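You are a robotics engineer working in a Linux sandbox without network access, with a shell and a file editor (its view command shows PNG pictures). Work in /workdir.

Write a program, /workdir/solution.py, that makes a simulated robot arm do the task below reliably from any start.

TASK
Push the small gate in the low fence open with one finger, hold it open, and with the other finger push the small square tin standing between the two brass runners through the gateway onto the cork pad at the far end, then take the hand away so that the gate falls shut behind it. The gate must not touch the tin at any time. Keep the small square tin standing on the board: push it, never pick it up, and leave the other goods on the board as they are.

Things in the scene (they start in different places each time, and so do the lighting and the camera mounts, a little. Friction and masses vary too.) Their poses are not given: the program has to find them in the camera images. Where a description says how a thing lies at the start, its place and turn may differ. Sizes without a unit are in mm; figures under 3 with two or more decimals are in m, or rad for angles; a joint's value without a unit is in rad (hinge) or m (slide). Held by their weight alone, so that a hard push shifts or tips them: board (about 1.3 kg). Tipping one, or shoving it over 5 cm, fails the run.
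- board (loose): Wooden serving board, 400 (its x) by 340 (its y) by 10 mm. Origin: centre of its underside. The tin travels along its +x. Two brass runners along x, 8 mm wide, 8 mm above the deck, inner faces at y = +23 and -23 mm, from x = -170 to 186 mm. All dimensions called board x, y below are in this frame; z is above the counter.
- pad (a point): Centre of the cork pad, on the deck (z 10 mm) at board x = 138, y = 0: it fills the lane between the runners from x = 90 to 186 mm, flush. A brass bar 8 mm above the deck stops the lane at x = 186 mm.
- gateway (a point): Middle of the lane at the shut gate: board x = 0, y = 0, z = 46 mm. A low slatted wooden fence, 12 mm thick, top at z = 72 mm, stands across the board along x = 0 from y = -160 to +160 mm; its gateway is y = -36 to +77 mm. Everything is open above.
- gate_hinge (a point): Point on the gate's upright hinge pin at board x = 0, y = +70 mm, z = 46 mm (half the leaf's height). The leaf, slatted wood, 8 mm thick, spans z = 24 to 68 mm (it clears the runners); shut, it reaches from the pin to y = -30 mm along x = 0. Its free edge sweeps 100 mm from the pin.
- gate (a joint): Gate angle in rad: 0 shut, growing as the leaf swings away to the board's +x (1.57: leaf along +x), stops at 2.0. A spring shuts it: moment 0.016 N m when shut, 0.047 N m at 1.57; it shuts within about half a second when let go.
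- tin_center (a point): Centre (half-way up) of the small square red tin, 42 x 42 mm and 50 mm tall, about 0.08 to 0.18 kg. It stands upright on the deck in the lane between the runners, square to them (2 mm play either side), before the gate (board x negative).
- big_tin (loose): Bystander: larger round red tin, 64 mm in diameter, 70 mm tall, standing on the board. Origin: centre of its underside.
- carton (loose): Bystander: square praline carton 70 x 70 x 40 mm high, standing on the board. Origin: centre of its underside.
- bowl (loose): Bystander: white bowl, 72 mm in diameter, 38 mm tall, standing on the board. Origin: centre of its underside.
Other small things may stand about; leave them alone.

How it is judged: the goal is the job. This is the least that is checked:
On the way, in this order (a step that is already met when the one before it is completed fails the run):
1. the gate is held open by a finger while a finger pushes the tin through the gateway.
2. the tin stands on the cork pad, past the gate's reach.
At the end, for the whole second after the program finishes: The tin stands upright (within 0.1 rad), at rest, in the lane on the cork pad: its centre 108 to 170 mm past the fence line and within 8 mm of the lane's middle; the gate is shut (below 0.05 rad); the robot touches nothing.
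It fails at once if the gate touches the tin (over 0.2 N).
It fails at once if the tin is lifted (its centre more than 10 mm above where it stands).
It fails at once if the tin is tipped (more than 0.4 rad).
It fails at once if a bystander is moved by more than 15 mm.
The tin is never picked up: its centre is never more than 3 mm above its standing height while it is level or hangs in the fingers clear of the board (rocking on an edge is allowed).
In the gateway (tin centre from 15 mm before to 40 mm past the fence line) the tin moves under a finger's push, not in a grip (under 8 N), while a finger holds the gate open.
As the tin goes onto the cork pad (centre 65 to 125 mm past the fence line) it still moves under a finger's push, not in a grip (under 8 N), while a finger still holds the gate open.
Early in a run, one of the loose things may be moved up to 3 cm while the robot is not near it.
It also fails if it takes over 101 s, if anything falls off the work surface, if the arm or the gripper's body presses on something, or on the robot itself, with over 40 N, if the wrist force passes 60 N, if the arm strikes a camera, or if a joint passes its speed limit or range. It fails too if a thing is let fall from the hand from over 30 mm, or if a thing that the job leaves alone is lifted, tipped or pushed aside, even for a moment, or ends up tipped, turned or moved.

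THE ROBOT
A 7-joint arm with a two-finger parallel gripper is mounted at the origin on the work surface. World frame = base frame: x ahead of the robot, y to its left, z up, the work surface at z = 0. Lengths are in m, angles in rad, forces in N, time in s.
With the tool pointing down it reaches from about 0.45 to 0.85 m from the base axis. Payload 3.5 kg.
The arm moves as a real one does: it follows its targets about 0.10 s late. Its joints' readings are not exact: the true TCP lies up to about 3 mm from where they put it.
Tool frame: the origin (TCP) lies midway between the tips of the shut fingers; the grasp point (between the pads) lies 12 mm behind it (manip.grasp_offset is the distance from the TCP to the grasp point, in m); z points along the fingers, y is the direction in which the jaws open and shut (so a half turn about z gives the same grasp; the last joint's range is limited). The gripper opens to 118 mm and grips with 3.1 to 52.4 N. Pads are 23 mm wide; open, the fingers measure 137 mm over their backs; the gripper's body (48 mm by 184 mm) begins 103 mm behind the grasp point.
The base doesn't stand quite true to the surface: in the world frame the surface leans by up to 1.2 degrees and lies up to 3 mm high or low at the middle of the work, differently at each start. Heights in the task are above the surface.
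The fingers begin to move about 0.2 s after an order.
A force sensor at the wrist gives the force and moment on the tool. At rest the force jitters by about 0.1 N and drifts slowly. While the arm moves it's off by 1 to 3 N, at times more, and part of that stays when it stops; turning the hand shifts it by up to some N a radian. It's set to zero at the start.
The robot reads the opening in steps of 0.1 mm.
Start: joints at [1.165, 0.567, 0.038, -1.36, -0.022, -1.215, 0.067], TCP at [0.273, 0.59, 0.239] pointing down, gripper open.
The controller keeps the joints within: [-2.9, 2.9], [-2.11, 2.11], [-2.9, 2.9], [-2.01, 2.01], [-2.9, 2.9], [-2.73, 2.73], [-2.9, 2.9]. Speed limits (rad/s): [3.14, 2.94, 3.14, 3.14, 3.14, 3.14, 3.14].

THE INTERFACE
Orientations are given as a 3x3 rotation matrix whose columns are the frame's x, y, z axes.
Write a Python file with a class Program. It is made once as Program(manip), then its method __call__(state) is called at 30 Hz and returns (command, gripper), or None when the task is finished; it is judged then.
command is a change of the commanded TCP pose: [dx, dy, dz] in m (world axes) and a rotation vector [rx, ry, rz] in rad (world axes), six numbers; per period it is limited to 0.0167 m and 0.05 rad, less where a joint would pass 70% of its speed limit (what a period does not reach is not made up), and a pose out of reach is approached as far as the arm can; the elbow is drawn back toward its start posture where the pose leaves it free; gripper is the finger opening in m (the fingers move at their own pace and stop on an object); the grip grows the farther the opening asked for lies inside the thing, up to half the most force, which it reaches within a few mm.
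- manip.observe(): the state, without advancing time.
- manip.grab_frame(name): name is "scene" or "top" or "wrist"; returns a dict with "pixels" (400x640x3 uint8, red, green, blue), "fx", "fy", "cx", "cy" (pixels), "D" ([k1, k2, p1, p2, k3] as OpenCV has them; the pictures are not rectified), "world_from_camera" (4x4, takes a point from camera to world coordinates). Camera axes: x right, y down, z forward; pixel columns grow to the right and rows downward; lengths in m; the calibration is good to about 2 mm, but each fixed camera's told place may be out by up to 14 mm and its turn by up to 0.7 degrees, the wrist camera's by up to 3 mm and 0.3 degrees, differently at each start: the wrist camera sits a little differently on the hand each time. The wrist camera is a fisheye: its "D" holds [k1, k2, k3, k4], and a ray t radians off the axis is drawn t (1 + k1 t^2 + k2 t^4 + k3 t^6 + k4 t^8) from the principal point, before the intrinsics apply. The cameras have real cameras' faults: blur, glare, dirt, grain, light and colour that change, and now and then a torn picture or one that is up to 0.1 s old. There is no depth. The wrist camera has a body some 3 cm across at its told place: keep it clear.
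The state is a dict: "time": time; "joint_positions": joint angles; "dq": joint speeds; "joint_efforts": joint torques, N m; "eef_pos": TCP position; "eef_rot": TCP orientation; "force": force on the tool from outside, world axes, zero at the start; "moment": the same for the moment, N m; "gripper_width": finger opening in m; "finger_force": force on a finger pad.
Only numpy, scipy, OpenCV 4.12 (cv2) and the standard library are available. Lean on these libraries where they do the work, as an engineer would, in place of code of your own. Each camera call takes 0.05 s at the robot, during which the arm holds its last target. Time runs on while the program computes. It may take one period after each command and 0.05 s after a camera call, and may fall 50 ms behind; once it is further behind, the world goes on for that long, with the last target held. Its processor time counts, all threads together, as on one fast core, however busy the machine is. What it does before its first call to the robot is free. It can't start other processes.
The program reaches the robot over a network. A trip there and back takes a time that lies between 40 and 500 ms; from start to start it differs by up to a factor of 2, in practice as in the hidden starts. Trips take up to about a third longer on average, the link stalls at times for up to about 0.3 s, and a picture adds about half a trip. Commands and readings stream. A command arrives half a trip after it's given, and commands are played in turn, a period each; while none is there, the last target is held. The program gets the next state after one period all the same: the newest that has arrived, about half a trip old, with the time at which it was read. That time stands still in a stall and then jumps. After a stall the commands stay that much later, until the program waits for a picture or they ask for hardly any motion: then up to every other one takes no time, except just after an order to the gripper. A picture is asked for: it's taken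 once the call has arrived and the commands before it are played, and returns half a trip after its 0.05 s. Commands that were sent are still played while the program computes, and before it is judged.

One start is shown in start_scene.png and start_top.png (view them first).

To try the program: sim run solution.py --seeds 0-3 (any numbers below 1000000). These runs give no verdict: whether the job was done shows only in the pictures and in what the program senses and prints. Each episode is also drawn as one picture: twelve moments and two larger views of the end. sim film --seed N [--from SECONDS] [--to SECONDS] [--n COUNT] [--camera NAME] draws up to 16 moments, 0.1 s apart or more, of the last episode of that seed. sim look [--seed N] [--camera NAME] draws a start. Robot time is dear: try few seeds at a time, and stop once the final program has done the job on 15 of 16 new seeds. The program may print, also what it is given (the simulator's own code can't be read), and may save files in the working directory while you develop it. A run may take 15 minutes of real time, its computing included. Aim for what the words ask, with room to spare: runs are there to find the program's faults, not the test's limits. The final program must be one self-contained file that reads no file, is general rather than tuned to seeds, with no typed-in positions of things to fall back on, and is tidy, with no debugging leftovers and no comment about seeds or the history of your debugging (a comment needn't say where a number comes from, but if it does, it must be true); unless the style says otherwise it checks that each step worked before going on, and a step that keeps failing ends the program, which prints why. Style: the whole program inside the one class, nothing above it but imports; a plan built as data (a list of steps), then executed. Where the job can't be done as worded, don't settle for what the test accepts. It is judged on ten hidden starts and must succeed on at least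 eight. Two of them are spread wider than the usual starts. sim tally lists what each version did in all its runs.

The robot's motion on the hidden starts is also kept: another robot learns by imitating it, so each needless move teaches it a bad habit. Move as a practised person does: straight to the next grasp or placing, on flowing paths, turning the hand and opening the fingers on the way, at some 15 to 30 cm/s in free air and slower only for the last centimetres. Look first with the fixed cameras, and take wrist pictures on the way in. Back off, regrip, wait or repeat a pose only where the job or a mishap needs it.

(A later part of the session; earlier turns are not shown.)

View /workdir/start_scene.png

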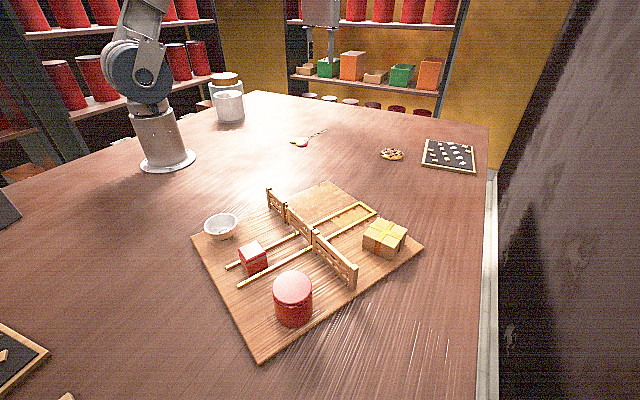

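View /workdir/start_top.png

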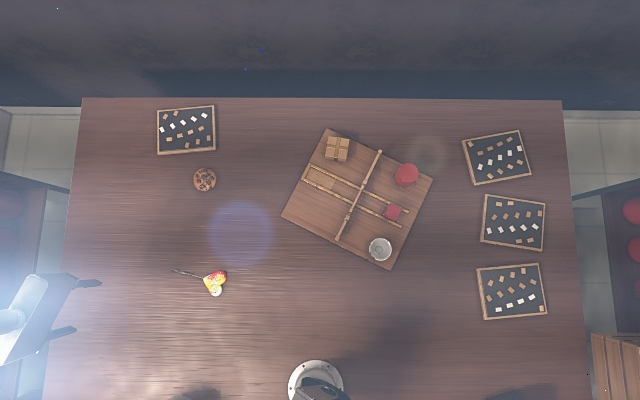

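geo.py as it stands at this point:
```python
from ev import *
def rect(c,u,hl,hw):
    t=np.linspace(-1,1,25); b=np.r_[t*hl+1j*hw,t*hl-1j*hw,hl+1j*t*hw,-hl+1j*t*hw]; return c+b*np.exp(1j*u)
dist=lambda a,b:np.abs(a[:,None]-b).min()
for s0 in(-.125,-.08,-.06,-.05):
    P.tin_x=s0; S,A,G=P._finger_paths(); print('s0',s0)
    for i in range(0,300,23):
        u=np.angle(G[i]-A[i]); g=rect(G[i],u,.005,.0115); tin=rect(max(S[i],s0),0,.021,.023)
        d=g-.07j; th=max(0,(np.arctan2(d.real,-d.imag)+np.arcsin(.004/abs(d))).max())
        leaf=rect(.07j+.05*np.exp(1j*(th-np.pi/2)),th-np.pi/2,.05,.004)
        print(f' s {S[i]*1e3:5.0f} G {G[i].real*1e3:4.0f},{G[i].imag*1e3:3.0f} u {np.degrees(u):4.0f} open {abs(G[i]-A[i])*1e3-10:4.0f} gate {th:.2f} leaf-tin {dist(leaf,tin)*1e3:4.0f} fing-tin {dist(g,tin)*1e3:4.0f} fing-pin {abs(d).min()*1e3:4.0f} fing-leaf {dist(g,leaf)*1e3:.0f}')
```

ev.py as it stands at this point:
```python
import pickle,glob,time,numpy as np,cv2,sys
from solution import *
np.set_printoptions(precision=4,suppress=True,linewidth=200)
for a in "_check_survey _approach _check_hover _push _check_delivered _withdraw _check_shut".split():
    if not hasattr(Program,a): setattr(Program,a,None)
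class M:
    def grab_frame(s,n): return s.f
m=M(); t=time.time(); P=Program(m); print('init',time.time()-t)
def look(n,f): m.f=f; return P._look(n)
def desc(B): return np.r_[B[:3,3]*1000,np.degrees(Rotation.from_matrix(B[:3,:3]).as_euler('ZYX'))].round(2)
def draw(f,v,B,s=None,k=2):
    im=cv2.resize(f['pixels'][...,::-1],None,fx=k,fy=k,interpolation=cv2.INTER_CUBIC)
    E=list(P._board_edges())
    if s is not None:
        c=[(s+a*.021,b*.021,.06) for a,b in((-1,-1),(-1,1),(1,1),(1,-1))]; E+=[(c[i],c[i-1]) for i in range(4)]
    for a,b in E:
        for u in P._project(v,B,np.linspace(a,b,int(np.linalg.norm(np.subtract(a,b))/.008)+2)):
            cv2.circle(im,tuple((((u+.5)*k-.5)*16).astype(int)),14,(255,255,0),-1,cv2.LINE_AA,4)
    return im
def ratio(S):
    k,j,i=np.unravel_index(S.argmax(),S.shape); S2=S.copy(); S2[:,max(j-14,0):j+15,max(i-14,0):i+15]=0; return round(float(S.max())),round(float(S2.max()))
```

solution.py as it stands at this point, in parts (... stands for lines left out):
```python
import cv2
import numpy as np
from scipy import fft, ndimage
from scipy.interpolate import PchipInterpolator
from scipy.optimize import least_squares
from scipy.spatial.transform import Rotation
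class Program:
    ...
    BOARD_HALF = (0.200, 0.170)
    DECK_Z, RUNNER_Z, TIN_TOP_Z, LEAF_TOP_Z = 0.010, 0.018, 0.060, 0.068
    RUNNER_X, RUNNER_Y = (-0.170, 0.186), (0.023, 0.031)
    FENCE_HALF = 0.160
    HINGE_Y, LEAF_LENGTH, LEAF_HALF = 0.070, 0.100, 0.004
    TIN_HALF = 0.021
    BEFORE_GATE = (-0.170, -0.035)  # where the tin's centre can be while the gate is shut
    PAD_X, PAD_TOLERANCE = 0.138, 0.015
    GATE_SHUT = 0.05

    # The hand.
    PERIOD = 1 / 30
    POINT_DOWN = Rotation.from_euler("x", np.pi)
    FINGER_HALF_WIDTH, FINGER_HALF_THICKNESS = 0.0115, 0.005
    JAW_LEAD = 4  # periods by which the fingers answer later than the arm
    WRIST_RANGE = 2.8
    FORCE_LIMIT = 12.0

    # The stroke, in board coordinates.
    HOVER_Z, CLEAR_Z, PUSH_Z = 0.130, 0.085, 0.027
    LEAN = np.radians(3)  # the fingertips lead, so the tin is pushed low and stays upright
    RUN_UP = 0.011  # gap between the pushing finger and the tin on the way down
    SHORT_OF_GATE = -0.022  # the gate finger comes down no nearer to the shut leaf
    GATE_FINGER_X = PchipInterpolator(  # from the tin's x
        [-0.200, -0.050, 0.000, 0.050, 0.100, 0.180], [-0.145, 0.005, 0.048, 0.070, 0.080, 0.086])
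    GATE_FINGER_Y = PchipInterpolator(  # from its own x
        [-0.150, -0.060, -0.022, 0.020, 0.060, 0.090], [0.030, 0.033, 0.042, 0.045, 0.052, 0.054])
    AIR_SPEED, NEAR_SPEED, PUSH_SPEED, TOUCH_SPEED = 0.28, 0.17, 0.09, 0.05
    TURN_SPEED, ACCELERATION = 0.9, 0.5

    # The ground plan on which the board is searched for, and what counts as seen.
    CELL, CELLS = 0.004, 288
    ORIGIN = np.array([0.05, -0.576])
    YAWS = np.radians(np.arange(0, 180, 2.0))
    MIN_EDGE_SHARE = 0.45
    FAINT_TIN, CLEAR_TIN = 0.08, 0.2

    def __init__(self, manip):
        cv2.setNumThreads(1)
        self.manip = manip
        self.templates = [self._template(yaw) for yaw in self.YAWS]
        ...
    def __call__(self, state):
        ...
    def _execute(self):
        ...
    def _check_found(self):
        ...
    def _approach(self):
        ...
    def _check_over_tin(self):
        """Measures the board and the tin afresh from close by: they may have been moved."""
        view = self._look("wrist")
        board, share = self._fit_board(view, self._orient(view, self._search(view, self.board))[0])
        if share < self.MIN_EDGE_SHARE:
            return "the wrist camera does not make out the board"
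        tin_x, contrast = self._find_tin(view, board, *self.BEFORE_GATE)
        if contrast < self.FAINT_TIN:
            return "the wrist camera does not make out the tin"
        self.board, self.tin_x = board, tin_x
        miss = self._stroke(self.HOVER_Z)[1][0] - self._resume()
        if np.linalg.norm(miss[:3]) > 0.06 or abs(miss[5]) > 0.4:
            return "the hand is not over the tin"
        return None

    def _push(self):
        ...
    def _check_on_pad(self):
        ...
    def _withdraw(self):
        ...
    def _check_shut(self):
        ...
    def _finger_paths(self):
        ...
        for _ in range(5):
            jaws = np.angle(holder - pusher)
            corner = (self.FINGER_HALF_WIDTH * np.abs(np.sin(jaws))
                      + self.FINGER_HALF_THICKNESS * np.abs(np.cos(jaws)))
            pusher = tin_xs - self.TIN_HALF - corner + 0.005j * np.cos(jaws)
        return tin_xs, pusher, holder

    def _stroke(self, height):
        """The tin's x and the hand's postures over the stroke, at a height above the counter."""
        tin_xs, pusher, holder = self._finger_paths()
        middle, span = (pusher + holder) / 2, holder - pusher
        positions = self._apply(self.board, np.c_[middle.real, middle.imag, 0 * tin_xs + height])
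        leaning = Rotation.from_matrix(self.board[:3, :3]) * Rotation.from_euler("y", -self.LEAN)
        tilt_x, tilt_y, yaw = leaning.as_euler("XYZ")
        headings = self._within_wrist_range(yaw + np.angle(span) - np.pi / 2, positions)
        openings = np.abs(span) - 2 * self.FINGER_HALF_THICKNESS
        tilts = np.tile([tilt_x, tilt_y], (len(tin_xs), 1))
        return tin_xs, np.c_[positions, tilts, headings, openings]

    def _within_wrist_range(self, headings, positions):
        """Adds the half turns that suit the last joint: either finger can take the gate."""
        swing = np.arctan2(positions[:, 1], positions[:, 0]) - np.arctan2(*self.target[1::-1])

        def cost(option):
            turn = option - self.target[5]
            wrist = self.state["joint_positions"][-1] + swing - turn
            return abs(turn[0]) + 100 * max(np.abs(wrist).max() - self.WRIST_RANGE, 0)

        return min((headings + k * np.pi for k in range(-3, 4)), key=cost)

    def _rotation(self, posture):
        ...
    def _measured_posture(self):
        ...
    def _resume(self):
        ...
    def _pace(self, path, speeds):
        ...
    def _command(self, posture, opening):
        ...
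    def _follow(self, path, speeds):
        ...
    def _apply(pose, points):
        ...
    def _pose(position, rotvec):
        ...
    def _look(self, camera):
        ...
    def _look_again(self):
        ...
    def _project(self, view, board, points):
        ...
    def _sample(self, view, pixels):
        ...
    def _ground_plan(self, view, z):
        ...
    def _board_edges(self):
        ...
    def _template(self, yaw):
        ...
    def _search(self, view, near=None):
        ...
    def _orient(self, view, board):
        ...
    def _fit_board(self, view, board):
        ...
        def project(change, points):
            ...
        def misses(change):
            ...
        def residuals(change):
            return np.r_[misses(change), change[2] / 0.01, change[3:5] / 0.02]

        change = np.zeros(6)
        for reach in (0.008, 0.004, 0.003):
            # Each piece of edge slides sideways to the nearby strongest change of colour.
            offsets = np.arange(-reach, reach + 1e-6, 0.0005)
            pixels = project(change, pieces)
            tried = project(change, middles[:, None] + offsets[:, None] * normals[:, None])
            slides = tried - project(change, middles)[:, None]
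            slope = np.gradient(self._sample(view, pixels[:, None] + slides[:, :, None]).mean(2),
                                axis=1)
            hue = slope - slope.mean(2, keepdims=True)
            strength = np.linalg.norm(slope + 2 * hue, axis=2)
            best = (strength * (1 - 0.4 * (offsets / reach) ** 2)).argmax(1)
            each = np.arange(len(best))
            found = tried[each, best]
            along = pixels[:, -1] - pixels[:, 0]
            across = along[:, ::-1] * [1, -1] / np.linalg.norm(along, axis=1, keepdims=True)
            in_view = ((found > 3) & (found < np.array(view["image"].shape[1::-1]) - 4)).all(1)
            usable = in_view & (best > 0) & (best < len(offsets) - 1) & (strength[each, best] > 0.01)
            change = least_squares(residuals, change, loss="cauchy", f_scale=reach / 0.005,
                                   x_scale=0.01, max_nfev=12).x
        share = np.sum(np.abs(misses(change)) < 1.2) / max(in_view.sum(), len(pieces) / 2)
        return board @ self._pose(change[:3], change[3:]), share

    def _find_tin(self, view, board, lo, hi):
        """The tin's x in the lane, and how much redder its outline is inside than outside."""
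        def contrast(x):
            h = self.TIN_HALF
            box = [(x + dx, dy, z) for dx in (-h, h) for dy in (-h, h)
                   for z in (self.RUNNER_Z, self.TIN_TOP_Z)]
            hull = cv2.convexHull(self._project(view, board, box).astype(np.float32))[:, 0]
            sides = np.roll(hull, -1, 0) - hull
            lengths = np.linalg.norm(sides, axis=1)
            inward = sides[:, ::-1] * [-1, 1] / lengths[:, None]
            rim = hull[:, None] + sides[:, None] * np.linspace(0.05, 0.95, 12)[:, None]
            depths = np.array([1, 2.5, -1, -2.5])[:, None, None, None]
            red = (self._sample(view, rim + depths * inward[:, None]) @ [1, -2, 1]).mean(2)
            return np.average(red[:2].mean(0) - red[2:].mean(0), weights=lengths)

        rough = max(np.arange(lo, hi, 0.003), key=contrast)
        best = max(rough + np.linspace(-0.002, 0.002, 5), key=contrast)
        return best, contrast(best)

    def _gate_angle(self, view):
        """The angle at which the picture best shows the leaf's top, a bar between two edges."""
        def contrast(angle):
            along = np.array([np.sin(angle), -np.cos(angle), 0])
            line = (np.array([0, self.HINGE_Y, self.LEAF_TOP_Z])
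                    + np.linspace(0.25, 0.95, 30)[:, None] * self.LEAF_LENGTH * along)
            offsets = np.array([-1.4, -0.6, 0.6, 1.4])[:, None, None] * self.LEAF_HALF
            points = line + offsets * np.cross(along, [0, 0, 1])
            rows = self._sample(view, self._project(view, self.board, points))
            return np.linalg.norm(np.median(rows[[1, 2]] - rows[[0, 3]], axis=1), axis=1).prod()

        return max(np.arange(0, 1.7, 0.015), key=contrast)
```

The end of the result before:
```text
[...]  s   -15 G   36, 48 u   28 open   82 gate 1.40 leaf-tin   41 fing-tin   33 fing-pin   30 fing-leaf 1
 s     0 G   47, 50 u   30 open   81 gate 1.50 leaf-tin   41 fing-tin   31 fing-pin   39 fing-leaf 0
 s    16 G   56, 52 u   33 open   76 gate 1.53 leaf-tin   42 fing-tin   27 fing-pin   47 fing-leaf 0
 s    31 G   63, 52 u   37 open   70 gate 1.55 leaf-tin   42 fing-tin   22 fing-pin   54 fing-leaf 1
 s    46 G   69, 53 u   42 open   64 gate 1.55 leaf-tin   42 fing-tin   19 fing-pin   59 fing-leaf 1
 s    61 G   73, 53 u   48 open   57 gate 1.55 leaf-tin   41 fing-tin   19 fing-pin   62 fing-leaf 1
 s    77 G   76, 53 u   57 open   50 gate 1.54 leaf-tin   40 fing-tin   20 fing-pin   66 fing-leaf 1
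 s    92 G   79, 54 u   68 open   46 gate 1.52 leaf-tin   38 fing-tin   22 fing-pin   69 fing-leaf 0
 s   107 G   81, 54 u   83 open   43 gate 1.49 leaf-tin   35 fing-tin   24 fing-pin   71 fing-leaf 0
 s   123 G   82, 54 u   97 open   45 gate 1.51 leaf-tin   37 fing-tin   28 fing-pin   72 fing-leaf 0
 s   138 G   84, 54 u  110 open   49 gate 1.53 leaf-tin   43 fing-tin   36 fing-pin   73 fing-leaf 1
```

```bash
cd /workdir; sed -i 's/\[0.030, 0.033, 0.042, 0.045, 0.052, 0.054\]/[0.030, 0.033, 0.038, 0.041, 0.050, 0.054]/' solution.py; python geo.py | tail -30 | awk 'NR<7||(NR>15&&NR<22)'; cat solution.py devtail.py > dev.py; sim run dev.py --seeds 6,28
```

```text
s0 -0.06
 s   -71 G  -22, 38 u   23 open   76 gate 0.00 leaf-tin   35 fing-tin   17 fing-pin   29 fing-leaf 9
 s   -55 G   -3, 39 u   23 open   79 gate 0.26 leaf-tin   41 fing-tin   30 fing-pin   18 fing-leaf 0
 s   -39 G   14, 40 u   23 open   80 gate 0.87 leaf-tin   43 fing-tin   31 fing-pin   21 fing-leaf 1
 s   -23 G   30, 43 u   25 open   81 gate 1.23 leaf-tin   41 fing-tin   32 fing-pin   28 fing-leaf 0
 s    -7 G   43, 46 u   27 open   81 gate 1.40 leaf-tin   40 fing-tin   31 fing-pin   37 fing-leaf 1
s0 -0.05
 s   -61 G  -22, 38 u   26 open   67 gate 0.00 leaf-tin   25 fing-tin    8 fing-pin   30 fing-leaf 9
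 s   -46 G    1, 40 u   24 open   75 gate 0.36 leaf-tin   36 fing-tin   25 fing-pin   18 fing-leaf 0
 s   -30 G   20, 41 u   24 open   78 gate 1.03 leaf-tin   41 fing-tin   29 fing-pin   23 fing-leaf 0
 s   -15 G   36, 44 u   26 open   80 gate 1.31 leaf-tin   40 fing-tin   31 fing-pin   32 fing-leaf 0
 s     0 G   47, 47 u   29 open   79 gate 1.44 leaf-tin   40 fing-tin   30 fing-pin   40 fing-leaf 1
seed 6: ran (14.29 s, 0.3 s of it while the program computed)
  peaks (forces smoothed over 0.04 s; joint_speed as a share of its limit): {'wrist_N': 2.55, 'joint_speed': 0.23}
  printed:
    t 5.3 fit [500.2, -31.1, 5.8, 82.1, -0.3, 0.6] 0.93 prior [494.0, -32.0] track [0.6, 0.5, 1.6]
    t 10.4 fit [499.4, -30.1, 6.2, 82.1, -0.0, 0.3] 0.72 prior [500.0, -31.0] track [-0.3, 1.7, 0.7]
    t 12.7 fit [500.3, -30.2, 4.9, 82.1, -0.3, 0.7] 0.83 prior [499.0, -30.0] track [0.2, 0.3, 0.9]
    Done: the tin stands 139 mm past the fence, the gate is shut.
    ['-63/0.44', '-95/0.09', '-61/0.24', '-139/0.08', '-60/0.23', '139/0.19', 'gate 0.000', '139/0.31'] q4min -2.0 q7 -1.74 0.07 F 4.4 finger 1.075565963947156
    data/r1799220242.414.pkl
seed 28: ran (13.88 s, 0.15 s of it while the program computed)
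  peaks (forces smoothed over 0.04 s; joint_speed as a share of its limit): {'wrist_N': 2.26, 'joint_speed': 0.2}
  printed:
    t 4.9 fit [530.8, 61.0, 2.2, 62.4, -0.9, -1.3] 0.93 prior [518.0, 76.0] track [0.3, 0.6, 0.8]
    t 10.7 fit [524.1, 63.0, 1.4, 62.3, -0.9, -0.9] 0.43 prior [531.0, 61.0] track [0.6, 0.9, 0.8]
    Trying to hold the gate open and push the tin onto the pad: the tin is not seen on the pad.
    t 11.5 fit [524.3, 62.9, 1.3, 62.3, -0.8, -0.9] 0.44 prior [531.0, 61.0] track [0.1, 0.3, 0.7]
    Trying to hold the gate open and push the tin onto the pad: the tin is not seen on the pad.
    t 12.3 fit [524.3, 62.9, 1.0, 62.3, -1.0, -0.9] 0.45 prior [531.0, 61.0] track [0.2, 0.3, 0.7]
    Trying to hold the gate open and push the tin onto the pad: the tin is not seen on the pad.
    Stopped, unable to hold the gate open and push the tin onto the pad: the tin is not seen on the pad.
    ['-123/0.41', '-36/0.08', '-125/0.18', '-128/0.03', '-122/0.23', '140/0.07', '140/0.07', '140/0.07'] q4min -2.0 q7 -1.03 0.07 F 3.9 finger 1.672165843581297
    data/r1799220241.811.pkl
seed 6 drawn, picture: /workdir/pics/film_6_6.png
seed 28 drawn, picture: /workdir/pics/film_6_28.png
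2 run
```

```bash
cd /workdir; cat > ev3.py <<'E'
from ev import *
ims=[]
for p in sys.argv[1:]:
    fr,tr,B=pickle.load(open(p,'rb'))
    w=[x for x in fr if x[0]=='wrist']
    for n,f,st,b,s,t in w[:2]:
        v=look(n,f); b2,q=P._fit_board(v,P._search(v,b) if len(ims)%2==0 else b); s,c=P._find_tin(v,b2,s-.03,s+.03); ims.append(draw(f,v,b2,s,2)[:750,150:1150])
    for st,t in tr[60::8]: print(round(st['time'],2),(st['eef_pos']*1000).round(1),(t[:3]*1000).round(1),st['joint_positions'][3].round(3),st['force'].round(1),round(st['finger_force'],2),round(st['gripper_width'],3))
cv2.imwrite('m.png',np.vstack([np.hstack(ims[i:i+2]) for i in range(0,len(ims),2)]))
E
python ev3.py data/r1799220242.414.pkl data/r1799220241.811.pkl
```

View /workdir/m.png

View /workdir/pics/film_6_6.png

```text
init 0.6903321743011475
2.69 [444.8 397.9 205.9] [506.8 229.  180.1] -1.556 [ 0.1  0.5 -0.1] 0.0 0.106
2.97 [477.8 329.3 195.8] [515.9 155.7 169.5] -1.612 [-0.5 -1.6 -1.3] 0.0 0.102
3.23 [500.2 261.3 185.9] [514.8  82.  158.6] -1.663 [1.1 1.  1.2] 0.0 0.098
3.49 [513.5 191.  175.8] [502.9   9.3 147.3] -1.713 [ 1.  -0.4 -0.7] 0.0 0.095
3.77 [517.2 114.9 164.6] [482.9 -54.5 136.7] -1.766 [-0.  -1.4  0.9] 0.0 0.091
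4.03 [510.2  41.5 153.6] [468.8 -87.1 131. ] -1.815 [ 0.5 -2.1 -0.7] 0.0 0.087
4.3 [493.4 -26.8 142.6] [466.2 -92.4 130. ] -1.861 [0.5 0.7 1.1] 0.0 0.083
5.51 [466.6 -92.  130.9] [466.2 -92.4 129.8] -1.906 [ 0.9 -1.2  0.3] 0.0 0.079
5.77 [466.5 -92.  130.8] [467.8 -91.4 115.6] -1.906 [ 1.  -1.1  0.3] 0.0 0.079
6.03 [466.3 -92.5 130.8] [470.9 -89.3  74.8] -1.906 [ 0.9 -0.8  0.2] 0.0 0.079
6.3 [466.5 -93.2 127.2] [470.9 -89.3  44.1] -1.909 [ 0.8 -1.   0.7] 0.0 0.078
6.58 [470.1 -91.3  95.4] [471.3 -85.8  32.9] -1.922 [ 1.4 -1.9 -0.2] 0.0 0.076
6.83 [469.9 -90.4  55.7] [472.6 -72.7  32.8] -1.946 [ 1.8 -1.1  0.6] 0.0 0.076
7.1 [470.9 -89.3  37. ] [474.3 -56.5  32.9] -1.957 [ 0.6 -1.   0.3] 0.0 0.076
7.38 [471.9 -80.6  33.2] [475.6 -33.9  33. ] -1.961 [ 1.2 -1.1  0.3] 0.0 0.078
7.63 [473.6 -63.7  32.7] [476.6  -9.9  33.2] -1.963 [ 0.7 -3.1  0.1] 1.07 0.08
7.9 [475.2 -45.5  32.5] [478.9  13.6  33.3] -1.966 [ 1.5 -3.6  1.1] 0.89 0.081
8.18 [475.5 -23.   33.4] [481.2  30.4  33.4] -1.973 [ 2.2 -2.7  0.5] 0.61 0.08
8.43 [477.6   1.1  33.9] [482.9  40.9  33.4] -1.978 [ 1.5 -0.6  0.4] 0.57 0.07
8.71 [480.2  23.8  34.1] [484.5  49.   33.5] -1.984 [ 1.4 -1.3  2.2] 0.44 0.056
8.97 [482.   37.9  34.2] [486.1  56.8  33.5] -1.989 [ 1.6 -0.9  0.1] 0.47 0.047
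9.23 [483.4  48.9  34.2] [487.7  64.5  33.6] -1.993 [ 0.5 -2.3  0.4] 0.46 0.044
9.51 [485.   57.   34.3] [487.9  65.6  33.6] -1.996 [-0.6 -0.4 -0.2] 0.41 0.043
10.62 [487.6  66.9  34.3] [487.6  64.   34.9] -1.998 [-0.8  0.4  0.3] 0.27 0.049
10.88 [487.6  65.8  34.4] [487.   58.8  54.4] -1.998 [-0.8  0.2  0.2] 0.27 0.049
11.16 [487.5  64.7  34.5] [487.2  58.6  97.1] -1.998 [-0.6  0.6  0.4] 0.27 0.049
11.42 [485.8  60.7  39.3] [487.4  58.5 130.9] -1.996 [-1.2  0.8 -1.2] 0.27 0.049
11.69 [487.3  57.1  75.7] [487.4  58.5 136.3] -1.972 [ 1.1 -0.3 -0.4] 0.0 0.049
2.64 [432.  390.5 202.6] [482.6 216.3 172.8] -1.598 [-0.4  0.6  0.2] 0.0 0.106
2.91 [459.8 322.3 191.3] [485.6 142.8 160.5] -1.665 [-0.8  0.  -0.7] 0.0 0.102
3.17 [477.6 253.2 180.2] [477.4  69.9 147.8] -1.729 [ 1.3  0.9 -1.2] 0.0 0.098
3.42 [485.8 184.7 168.9] [461.3   8.6 136.3] -1.79 [ 0.9 -1.   0.1] 0.0 0.094
3.71 [483.2 104.4 155.3] [450.5 -19.8 130.7] -1.859 [-1.4  0.6 -0.4] 0.0 0.09
3.97 [470.1  36.2 143. ] [449.1 -23.1 130. ] -1.917 [-1.5 -2.3  0.5] 0.0 0.086
5.17 [449.4 -22.6 130.8] [449.1 -23.2 129.5] -1.966 [-0.7 -0.1  0.1] 0.0 0.082
5.43 [449.3 -23.1 130.8] [452.6 -27.5 112.3] -1.966 [-0.7 -0.1  0.2] 0.0 0.082
5.69 [449.3 -23.1 130.9] [458.9 -35.3  71.6] -1.966 [-0.7 -0.1  0.2] 0.0 0.082
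5.95 [450.  -24.  125.5] [458.9 -35.3  39.6] -1.971 [-1.3 -0.7  0.5] 0.0 0.082
6.22 [457.5 -32.6  93.5] [460.2 -32.7  27.4] -1.988 [-0.1 -0.4  1.8] 0.0 0.082
6.5 [458.1 -38.5  51. ] [465.9 -21.   27.2] -1.999 [-0.4  0.2 -0.6] 0.0 0.082
6.76 [458.4 -38.   31.2] [472.8  -5.6  27.5] -2.0 [-0.5 -0.5  0.4] 0.0 0.082
7.03 [459.2 -28.5  27.2] [482.2  15.5  27.8] -2.0 [-1.4 -0.1 -0. ] 0.0 0.082
7.3 [469.7 -13.2  27.9] [492.6  37.1  28.1] -1.982 [-1.2 -0.   0.2] 0.1 0.083
7.54 [477.1   2.9  28.6] [502.6  58.9  28.5] -1.965 [-1.5 -0.7 -0. ] 0.1 0.083
7.83 [488.3  26.8  29. ] [511.5  81.2  28.8] -1.936 [-0.7 -0.6  0. ] 0.48 0.083
8.09 [497.8  47.6  29. ] [521.3 103.1  29.1] -1.909 [-1.8 -1.7  0.4] 0.77 0.082
8.36 [507.4  69.8  29.5] [530.4 121.1  29.4] -1.881 [-0.6 -0.7 -0.8] 0.59 0.082
8.62 [516.4  92.4  29.8] [536.3 131.9  29.6] -1.855 [-0.1 -1.9 -1. ] 0.46 0.075
8.89 [525.6 113.5  29. ] [540.7 139.5  29.8] -1.83 [-0.5 -1.1  0.9] 0.45 0.061
9.17 [528.7 131.2  26.3] [544.8 146.2  29.9] -1.819 [ 0.6 -1.1  1. ] 0.42 0.05
9.43 [533.7 139.9  26.6] [549.1 153.4  30.1] -1.818 [-0.5 -1.9  1. ] 0.42 0.044
9.68 [538.7 146.7  27. ] [550.9 156.4  30.1] -1.818 [ 0.9 -0.4 -0.7] 0.39 0.043
```

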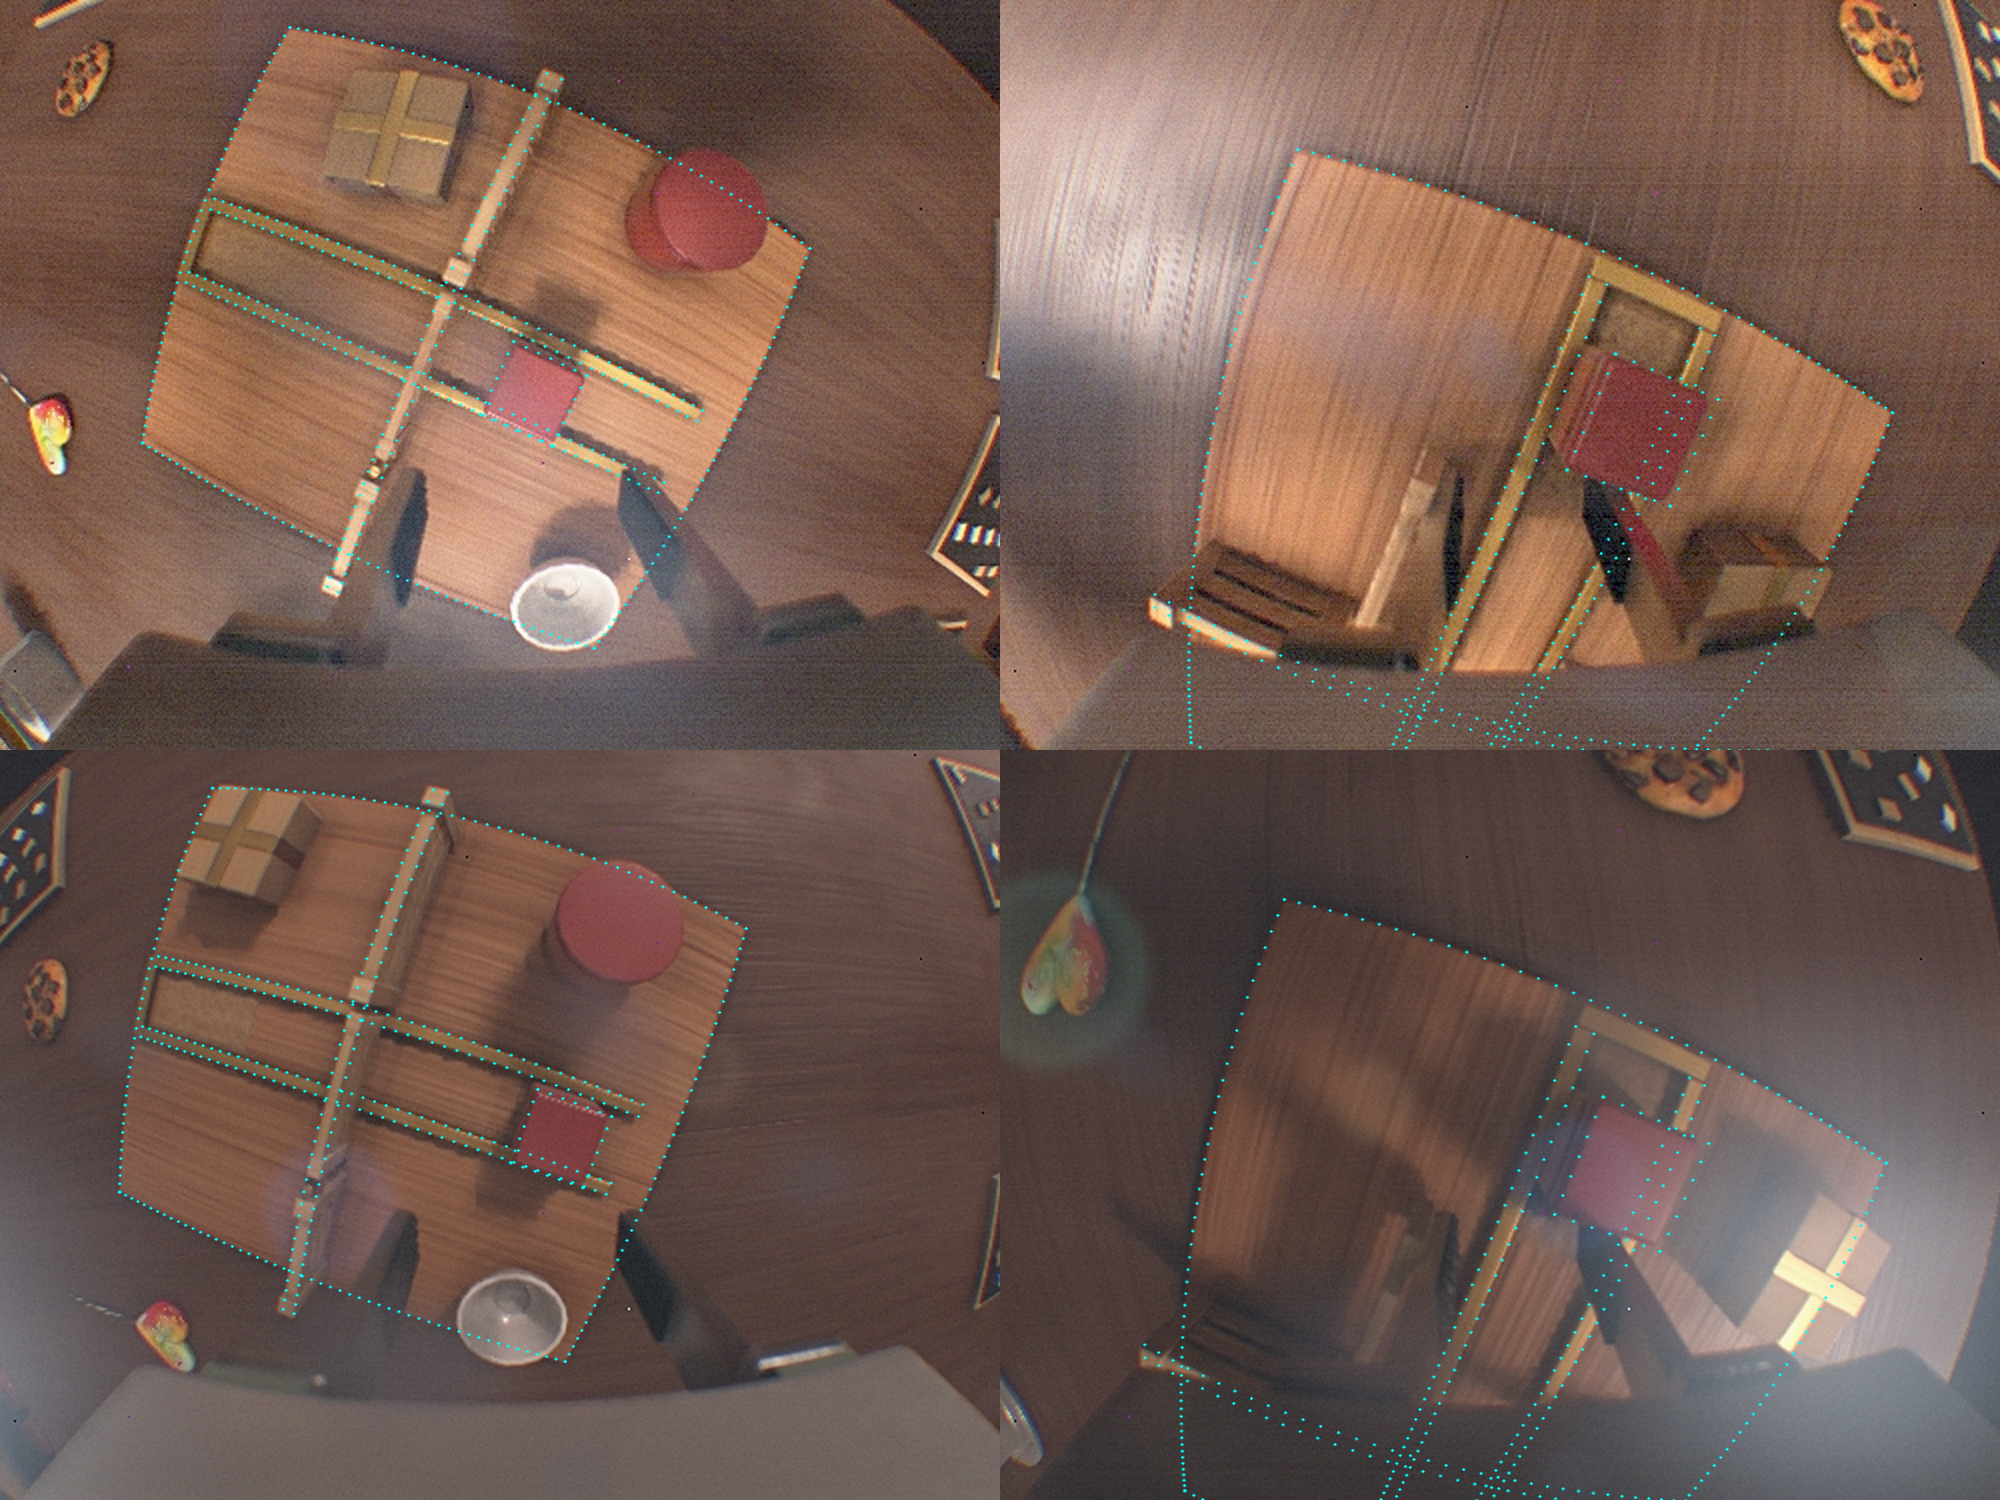

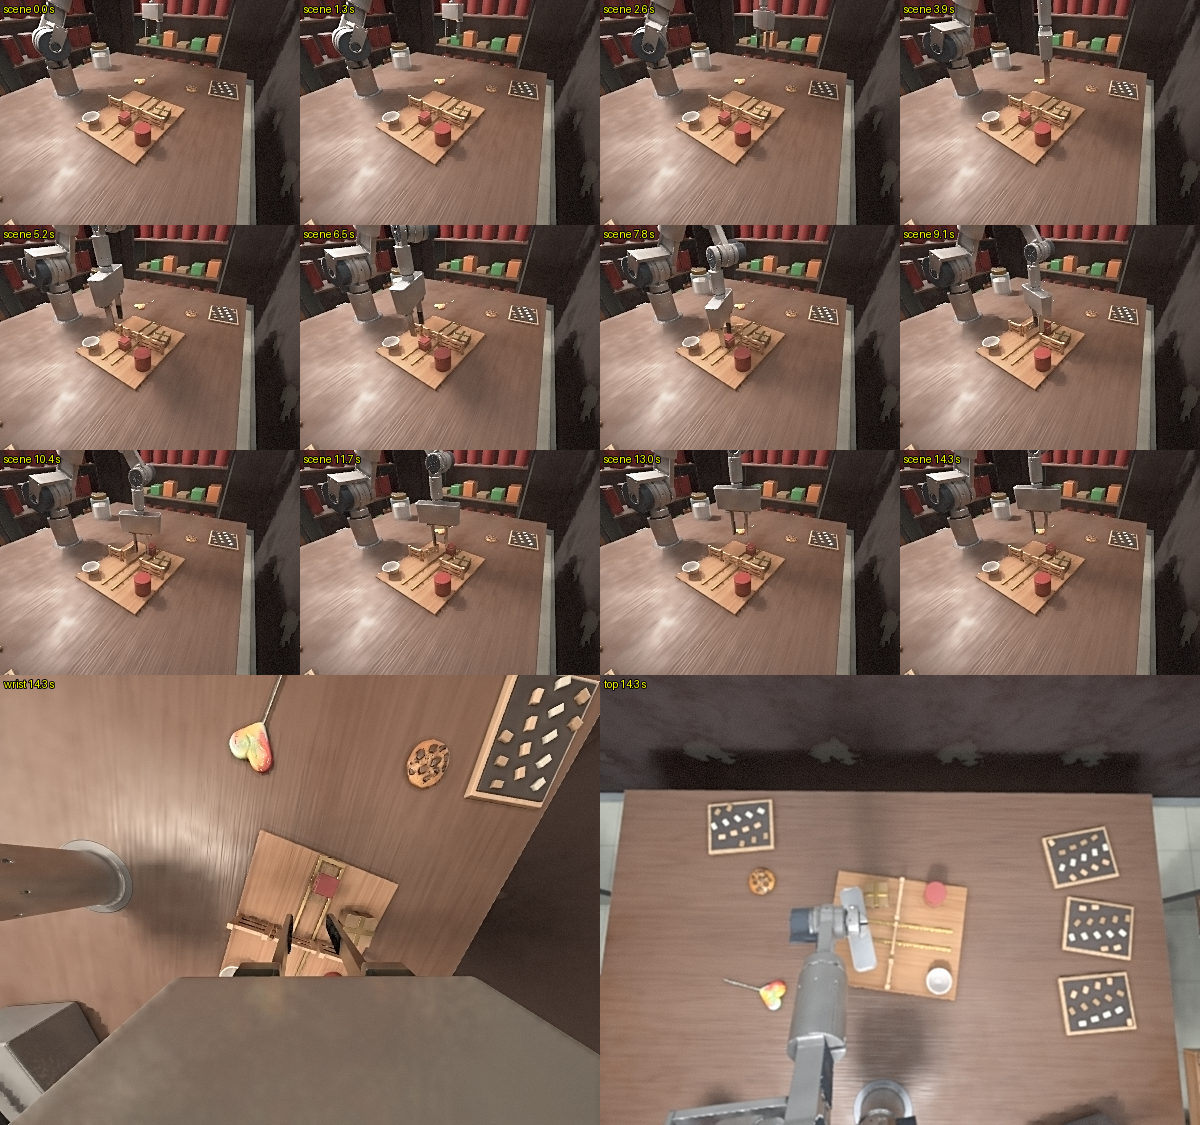

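```bash
cd /workdir; cat > fk.py <<'E'
import pickle,glob,numpy as np
from scipy.optimize import least_squares
from scipy.spatial.transform import Rotation as Rot
np.set_printoptions(precision=4,suppress=True)
S=[t[0] for p in glob.glob('data/[qr]*') for t in pickle.load(open(p,'rb'))[1]]
q=np.array([s['joint_positions'] for s in S]);P=np.array([s['eef_pos'] for s in S]);R=np.array([s['eef_rot'] for s in S])
def f(p):
    w=P+R@p[:3]-[0,0,p[3]]; return np.linalg.norm(w,axis=1)-np.sqrt(p[4]+p[5]*np.cos(q[:,3])+p[6]*np.sin(q[:,3]))
r=least_squares(f,[0,0,-.35,.3,.35,.3,0]); p=r.x; print(p,np.abs(r.fun).max(),r.fun.std())
for a in(-2.01,-2,-1.95,-1.9,-.5,0): print(a,np.sqrt(p[4]+p[5]*np.cos(a)+p[6]*np.sin(a)))
fr,tr,B=pickle.load(open('data/r1799220241.811.pkl','rb'))
for st,t in tr[125:260:5]: print(round(st['time'],2),st['joint_positions'],np.degrees((Rot.from_matrix(st['eef_rot'])*Rot.from_euler('x',np.pi)).as_euler('XYZ')).round(1),np.degrees(t[3:6]).round(1))
E
python fk.py
```

```text
[ 0.0263 -0.0029 -0.1522  0.1244  0.3881  0.4547 -0.0413] 0.012038390030717161 0.004899443293716913
-2.01 0.48170924444500113
-2 0.48615058314460086
-1.95 0.5079904204746041
-1.9 0.5292363068354817
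-0.5 0.8982569780813564
0 0.9180140928833208
5.71 [ 0.2699  0.4519 -0.3797 -1.9664  0.3103 -0.7546 -0.1485] [ 2.7 -1.4 -8.7] [  2.9  -2.9 -10.2]
5.9 [ 0.2679  0.4569 -0.3797 -1.9692  0.3164 -0.7465 -0.1547] [ 2.7 -1.5 -8.7] [  2.9  -2.9 -10.2]
6.05 [ 0.2595  0.4765 -0.3797 -1.9762  0.3402 -0.7177 -0.1782] [ 2.7 -1.9 -9. ] [  2.9  -2.9 -10.2]
6.22 [ 0.2392  0.5243 -0.3832 -1.9877  0.4035 -0.6577 -0.2399] [ 2.9 -2.7 -9.8] [  2.9  -2.9 -10.1]
6.38 [ 0.2362  0.5824 -0.4006 -1.9957  0.4863 -0.6101 -0.3196] [  2.9  -2.9 -10.3] [ 2.9 -2.9 -9.8]
6.57 [ 0.2382  0.6385 -0.42   -1.9994  0.5703 -0.5765 -0.4001] [  2.8  -2.8 -10.6] [ 2.9 -2.9 -9.4]
6.73 [ 0.2407  0.6657 -0.4271 -2.0004  0.6153 -0.5606 -0.4434] [  2.8  -2.9 -10.6] [ 2.9 -2.9 -8.5]
6.88 [ 0.2469  0.6751 -0.4275 -2.0004  0.6283 -0.5533 -0.4521] [  2.7  -2.9 -10.4] [ 2.9 -2.9 -7.3]
7.07 [ 0.2671  0.6779 -0.4274 -1.9984  0.6288 -0.5532 -0.4391] [  2.8  -2.8 -10. ] [ 2.9 -2.9 -6.2]
7.23 [ 0.2864  0.6814 -0.4274 -1.9865  0.6288 -0.554  -0.4244] [ 2.7 -3.2 -9.5] [ 2.9 -2.9 -5.4]
7.39 [ 0.3064  0.6851 -0.4274 -1.976   0.6243 -0.5603 -0.4119] [ 2.8 -3.1 -8.7] [ 2.9 -2.9 -4.6]
7.54 [ 0.3292  0.689  -0.4274 -1.9645  0.6168 -0.5658 -0.3994] [ 2.8 -3.1 -7.5] [ 2.9 -2.9 -3.3]
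7.73 [ 0.361   0.696  -0.4274 -1.9464  0.6085 -0.5742 -0.3779] [ 2.8 -3.  -6.2] [ 2.9 -2.9 -0.8]
7.9 [ 0.3877  0.7034 -0.4274 -1.9287  0.6024 -0.5829 -0.356 ] [ 2.8 -3.  -5.4] [ 2.9 -2.9  3. ]
8.05 [ 0.4096  0.71   -0.4274 -1.9134  0.5968 -0.5905 -0.3377] [ 2.8 -3.  -4.6] [ 2.9 -2.9  8.2]
8.23 [ 0.436   0.7175 -0.4268 -1.8932  0.5878 -0.5989 -0.3223] [ 2.8 -3.  -3.2] [ 2.9 -2.9 15.6]
8.39 [ 0.4558  0.7217 -0.4194 -1.8776  0.5748 -0.6041 -0.3218] [ 2.8 -3.  -0.9] [ 2.9 -2.9 24.3]
8.57 [ 0.4729  0.7248 -0.406  -1.8607  0.5534 -0.6087 -0.3438] [ 2.9 -3.   3.2] [ 2.9 -2.9 32.9]
8.72 [ 0.4829  0.7265 -0.3877 -1.8448  0.5264 -0.6117 -0.3812] [ 2.9 -3.   8.1] [ 2.9 -2.9 41.5]
8.89 [ 0.4849  0.7265 -0.357  -1.8303  0.4852 -0.6122 -0.4497] [ 2.8 -2.8 15.6] [ 2.9 -2.9 50.1]
9.07 [ 0.4808  0.7253 -0.3162 -1.8217  0.4349 -0.6122 -0.5443] [ 2.8 -2.3 24.9] [ 2.9 -2.9 58.7]
9.23 [ 0.4667  0.7182 -0.2766 -1.8185  0.3864 -0.6104 -0.6408] [ 2.8 -2.1 33.6] [ 2.9 -2.9 67.3]
9.4 [ 0.449   0.7104 -0.2367 -1.8177  0.3384 -0.6049 -0.74  ] [ 2.8 -2.1 42.1] [ 2.9 -2.9 75.9]
9.57 [ 0.4298  0.7031 -0.1968 -1.8178  0.2909 -0.6001 -0.8412] [ 2.8 -2.2 50.8] [ 2.9 -2.9 82.1]
9.73 [ 0.4098  0.6962 -0.1573 -1.8178  0.244  -0.5961 -0.9434] [ 2.8 -2.2 59.4] [ 2.9 -2.9 82.9]
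```

```bash
cd /workdir; cat > fk.py <<'E'
import pickle,glob,numpy as np
from scipy.optimize import least_squares,minimize
from scipy.spatial.transform import Rotation as Rot
np.set_printoptions(precision=4,suppress=True,linewidth=160)
S=[t[0] for p in glob.glob('data/[qr]*') for t in pickle.load(open(p,'rb'))[1]]
q=np.array([s['joint_positions'] for s in S]);P=np.array([s['eef_pos'] for s in S]);R=np.array([s['eef_rot'] for s in S])
AX=np.array([[0,0,1],[0,1,0],[0,0,1],[0,-1,0],[0,0,1],[0,-1,0],[0,0,1.]])
def chain(q):
    r=Rot.identity(len(q)); o=[]
    for i in range(7): r=r*Rot.from_rotvec(q[:,i:i+1]*AX[i]); o.append(r.as_matrix())
    return o
C=chain(q); E=np.swapaxes(C[-1],1,2)@R; print(E.mean(0),E.std(0).max()); E=Rot.from_matrix(E).mean().as_matrix()
A=np.concatenate(C,2).reshape(-1,21); x=np.linalg.solve(A.T@A+1e-4*np.eye(21),A.T@P.ravel()); print(x.reshape(7,3),np.abs(A@x-P.ravel()).max())
def fk(q):
    C=chain(q[None]); return np.concatenate(C,2)[0]@x, C[-1][0]@E
if __name__=='__main__':
  for tilt in(0,3,6,9,12):
   out=[]
   for r in(.40,.42,.44,.46,.48,.5):
    Rt=Rot.from_euler('y',tilt,degrees=True)*Rot.from_euler('z',20,degrees=True)*Rot.from_euler('x',np.pi)
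    row=[]
    for q3 in(-.38,0):
      def f(q):
        p,Rr=fk(q); return np.r_[p-[r,0,.025],(Rot.from_matrix(Rr)*Rt.inv()).as_rotvec(),q[2]-q3]
      row.append(least_squares(f,[0,.6,0,-1.9,0,-.6,0]).x[3].round(2))
    out.append(row)
   print(tilt,np.array(out).tolist())
  print(q[:,2].min(),q[:,2].max())
E
python fk.py
```

```text
[[-1. -0. -0.]
 [ 0. -1. -0.]
 [ 0. -0.  1.]] 2.130904793043946e-16
[[ 0.      0.0413  0.2829]
 [-0.      0.0413  0.2572]
 [ 0.     -0.0346  0.2572]
 [-0.     -0.0346  0.1973]
 [ 0.     -0.0229  0.1973]
 [ 0.     -0.0229  0.1698]
 [-0.     -0.      0.1698]] 5.673768275205049e-06
0 [[-2.14, -2.25], [-2.09, -2.2], [-2.04, -2.15], [-1.99, -2.09], [-1.93, -2.04], [-1.88, -1.99]]
3 [[-2.1, -2.2], [-2.05, -2.15], [-2.0, -2.1], [-1.94, -2.05], [-1.89, -1.99], [-1.84, -1.94]]
6 [[-2.06, -2.16], [-2.0, -2.11], [-1.95, -2.05], [-1.9, -2.0], [-1.85, -1.95], [-1.79, -1.89]]
9 [[-2.01, -2.11], [-1.96, -2.06], [-1.91, -2.01], [-1.86, -1.95], [-1.8, -1.9], [-1.75, -1.84]]
12 [[-1.97, -2.07], [-1.92, -2.01], [-1.87, -1.96], [-1.81, -1.91], [-1.76, -1.85], [-1.7, -1.79]]
-0.4274935982421322 0.26966114721626006
```

```bash
cd /workdir; python - <<'E'
s=open('solution.py').read()
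a=s.index("    def _stroke(self, height):"); b=s.index("    def _within_wrist_range")
s=s[:a]+'''    def _stroke(self, height):
        """The tin's x and the hand's postures over the stroke, the lower fingertip at a height."""
        tin_xs, pusher, holder = self._finger_paths()
        middle, span = (pusher + holder) / 2, holder - pusher
        positions = self._apply(self.board, np.c_[middle.real, middle.imag, 0 * tin_xs + height])
        # Close to the base the hand leans outward across the lane, which spares the elbow.
        cramp = self.EASY_REACH - np.hypot(positions[:, 0], positions[:, 1]).min()
        roll = np.clip(cramp / self.HAND_LENGTH, 0, self.MAX_ROLL)
        roll *= -np.sign(self.board[:2, 1] @ self.board[:2, 3])
        positions[:, 2] += np.abs(span.real * self.LEAN + span.imag * roll) / 2
        lean = Rotation.from_rotvec([roll, -self.LEAN, 0])
        tilt_x, tilt_y, yaw = (Rotation.from_matrix(self.board[:3, :3]) * lean).as_euler("XYZ")
        tilts = np.tile([tilt_x, tilt_y], (len(tin_xs), 1))
        headings = self._within_wrist_range(yaw + np.angle(span) - np.pi / 2, positions)
        openings = np.abs(span) - 2 * self.FINGER_HALF_THICKNESS
        return tin_xs, np.c_[positions, tilts, headings, openings]

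'''+s[b:]
s=s.replace("""    WRIST_RANGE = 2.8
""","""    WRIST_RANGE = 2.8
    HAND_LENGTH = 0.34  # from the wrist to the fingertips
    EASY_REACH, MAX_ROLL = 0.51, np.radians(8)
""").replace("0.130, 0.085, 0.027","0.130, 0.085, 0.026").replace("RUN_UP = 0.011","RUN_UP = 0.012").replace("SHORT_OF_GATE = -0.022","SHORT_OF_GATE = -0.024")
a=s.index("    def _find_tin"); b=s.index("    def _gate_angle")
s=s[:a]+'''    def _find_tin(self, view, board, lo, hi):
        """The tin's x in the lane, and how much redder its lid is than what lies round it."""
        square = self.TIN_HALF * np.array([(-1, -1), (1, -1), (1, 1), (-1, 1)])
        box = np.array([(*corner, z) for z in (self.TIN_TOP_Z, self.RUNNER_Z) for corner in square])

        def redness(corners, inward):
            """Mean over a band just inside (1) or just outside (-1) an outline."""
            hull = cv2.convexHull(corners.astype(np.float32))[:, 0]
            sides = np.roll(hull, -1, 0) - hull
            lengths = np.linalg.norm(sides, axis=1)
            normals = inward * sides[:, ::-1] * [-1, 1] / lengths[:, None]
            rim = hull[:, None] + sides[:, None] * np.linspace(0.05, 0.95, 12)[:, None]
            band = np.array([rim + depth * normals[:, None] for depth in (1, 2.5)])
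            return np.average((self._sample(view, band) @ [1, -2, 1]).mean((0, 2)), weights=lengths)

        def contrast(place):
            corners = self._project(view, board, box + [*place, 0])
            return redness(corners[:4], 1) - redness(corners, -1)

        x, _ = max(((x, 0) for x in np.arange(lo, hi, 0.003)), key=contrast)
        best = max(((x + dx, y) for dx in np.linspace(-0.002, 0.002, 5)
                    for y in np.linspace(-0.004, 0.004, 5)), key=contrast)
        return best[0], contrast(best)

'''+s[b:]
s=s.replace('''            in_view = ((found > 3) & (found < np.array(view["image"].shape[1::-1]) - 4)).all(1)
''','''            in_view = ((found > 3) & (found < self.WRIST_WINDOW)).all(1)
''').replace("""    MIN_EDGE_SHARE""","""    WRIST_WINDOW = (636, 320)  # the gripper's body fills the rows below
    MIN_EDGE_SHARE""",1)
open('solution.py','w').write(s)
E
cat > ev4.py <<'E'
from ev import *
for p in sorted(glob.glob('data/[qr]*')):
    fr,tr,B=pickle.load(open(p,'rb')); print(p); b=None
    for x in fr:
        n,f=x[:2]; v=look(n,f)
        if n!='wrist':
            if x is fr[0] or x is fr[1]:
                b=P._search(v); print('  ',n,np.array(P._find_tin(v,b,-.17,-.035)),np.array(P._find_tin(v,b,.035,.17))); 
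            continue
        b1,q1=P._fit_board(v,P._search(v,b)); b2,q2=P._fit_board(v,b); 
        print('  ',desc(b1),round(q1,2),desc(b2)[:3],round(q2,2),np.array(P._find_tin(v,b1,-.17,-.035)),np.array(P._find_tin(v,b1,.035,.17)),np.array(P._find_tin(v,b,.035,.17))); b=b1
E
python ev4.py
```

```text
init 0.44223594665527344
data/q1799219554.446.pkl
   top [-0.116  0.112] [0.033  0.0755]
   scene [-0.116   0.6496] [0.161  0.0923]
   [562.33 -16.41  -2.92  62.13  -0.25  -1.41] 0.91 [556.85 -26.96  -2.35] 0.76 [-0.115   0.3687] [0.133  0.1126] [0.042  0.1149]
   [562.03 -16.24  -3.22  62.1   -0.3   -1.34] 0.92 [561.96 -16.24  -3.41] 0.92 [-0.115   0.3684] [0.129  0.0982] [0.129  0.0984]
   [563.61 -16.52  -4.13  62.17  -0.18  -1.1 ] 0.93 [563.58 -16.59  -4.64] 0.91 [-0.076   0.1868] [0.161  0.0839] [0.162  0.0892]
data/q1799219555.811.pkl
   top [-0.081   0.4351] [0.114  0.0375]
   scene [-0.116   0.7659] [0.153  0.0974]
   [696.59  14.33  -1.27 105.08   0.03   0.11] 0.95 [689.56  12.52  -0.57] 0.72 [-0.078   0.3859] [0.137  0.1031] [0.131  0.0167]
   [696.08  14.41  -1.26 105.06  -0.06   0.11] 0.94 [696.11  14.41  -1.31] 0.94 [-0.078   0.4005] [0.134  0.0571] [0.135  0.0688]
   [694.69  15.82  -1.69 105.06   0.07   0.54] 0.85 [694.74  15.86  -1.76] 0.85 [-0.043   0.0768] [0.162  0.0694] [0.164  0.0657]
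data/q1799219556.374.pkl
   top [-0.091   0.4844] [0.06   0.1307]
   scene [-0.094  0.335] [0.16   0.1438]
   [552.37  69.95   0.92  69.2   -0.62   0.59] 0.95 [554.48  74.4    3.68] 0.93 [-0.091   0.5927] [0.165  0.0662] [0.164  0.0484]
   [552.14  69.93   1.27  69.23  -0.55   0.67] 0.94 [552.14  69.91   1.28] 0.95 [-0.091   0.5487] [0.169 0.06 ] [0.169  0.0601]
   [550.43  66.86   0.49  69.24  -0.41   0.77] 0.9 [550.38  66.79   0.34] 0.92 [-0.062   0.2001] [0.079  0.1333] [0.076  0.1327]
data/r1799220241.811.pkl
   top [-0.123   0.4235] [0.033  0.0861]
   [530.84  61.04   2.24  62.4   -0.88  -1.25] 0.93 [521.57  73.26  -2.01] 0.51 [-0.121   0.3419] [0.162 0.043] [0.033  0.0262]
   [524.29  63.06   0.44  62.27  -0.7   -0.37] 0.7 [524.06  63.07   1.41] 0.73 [-0.084   0.0055] [0.141  0.1461] [0.14   0.1251]
   [524.43  62.9    1.13  62.33  -0.69  -0.57] 0.79 [524.31  62.81   1.18] 0.75 [-0.119   0.0021] [0.142  0.1382] [0.141  0.1438]
   [524.37  62.87   0.68  62.32  -1.    -0.69] 0.79 [524.25  62.77   1.46] 0.75 [-0.168   0.0104] [0.142  0.1427] [0.142  0.1409]
data/r1799220242.414.pkl
   top [-0.063   0.4628] [0.095  0.1017]
   [500.25 -31.11   5.79  82.11  -0.31   0.58] 0.94 [500.18 -31.05   5.61] 0.93 [-0.06   0.309] [0.043  0.0792] [0.079  0.0302]
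   [499.46 -30.07   5.52  82.09  -0.14   0.5 ] 0.82 [499.36 -30.13   5.47] 0.86 [-0.162   0.0223] [0.139  0.3791] [0.14   0.3923]
   [500.33 -30.17   5.58  82.12   0.01   0.5 ] 0.98 [500.31 -30.12   5.36] 0.96 [-0.098   0.0661] [0.139  0.4398] [0.139  0.4485]
```

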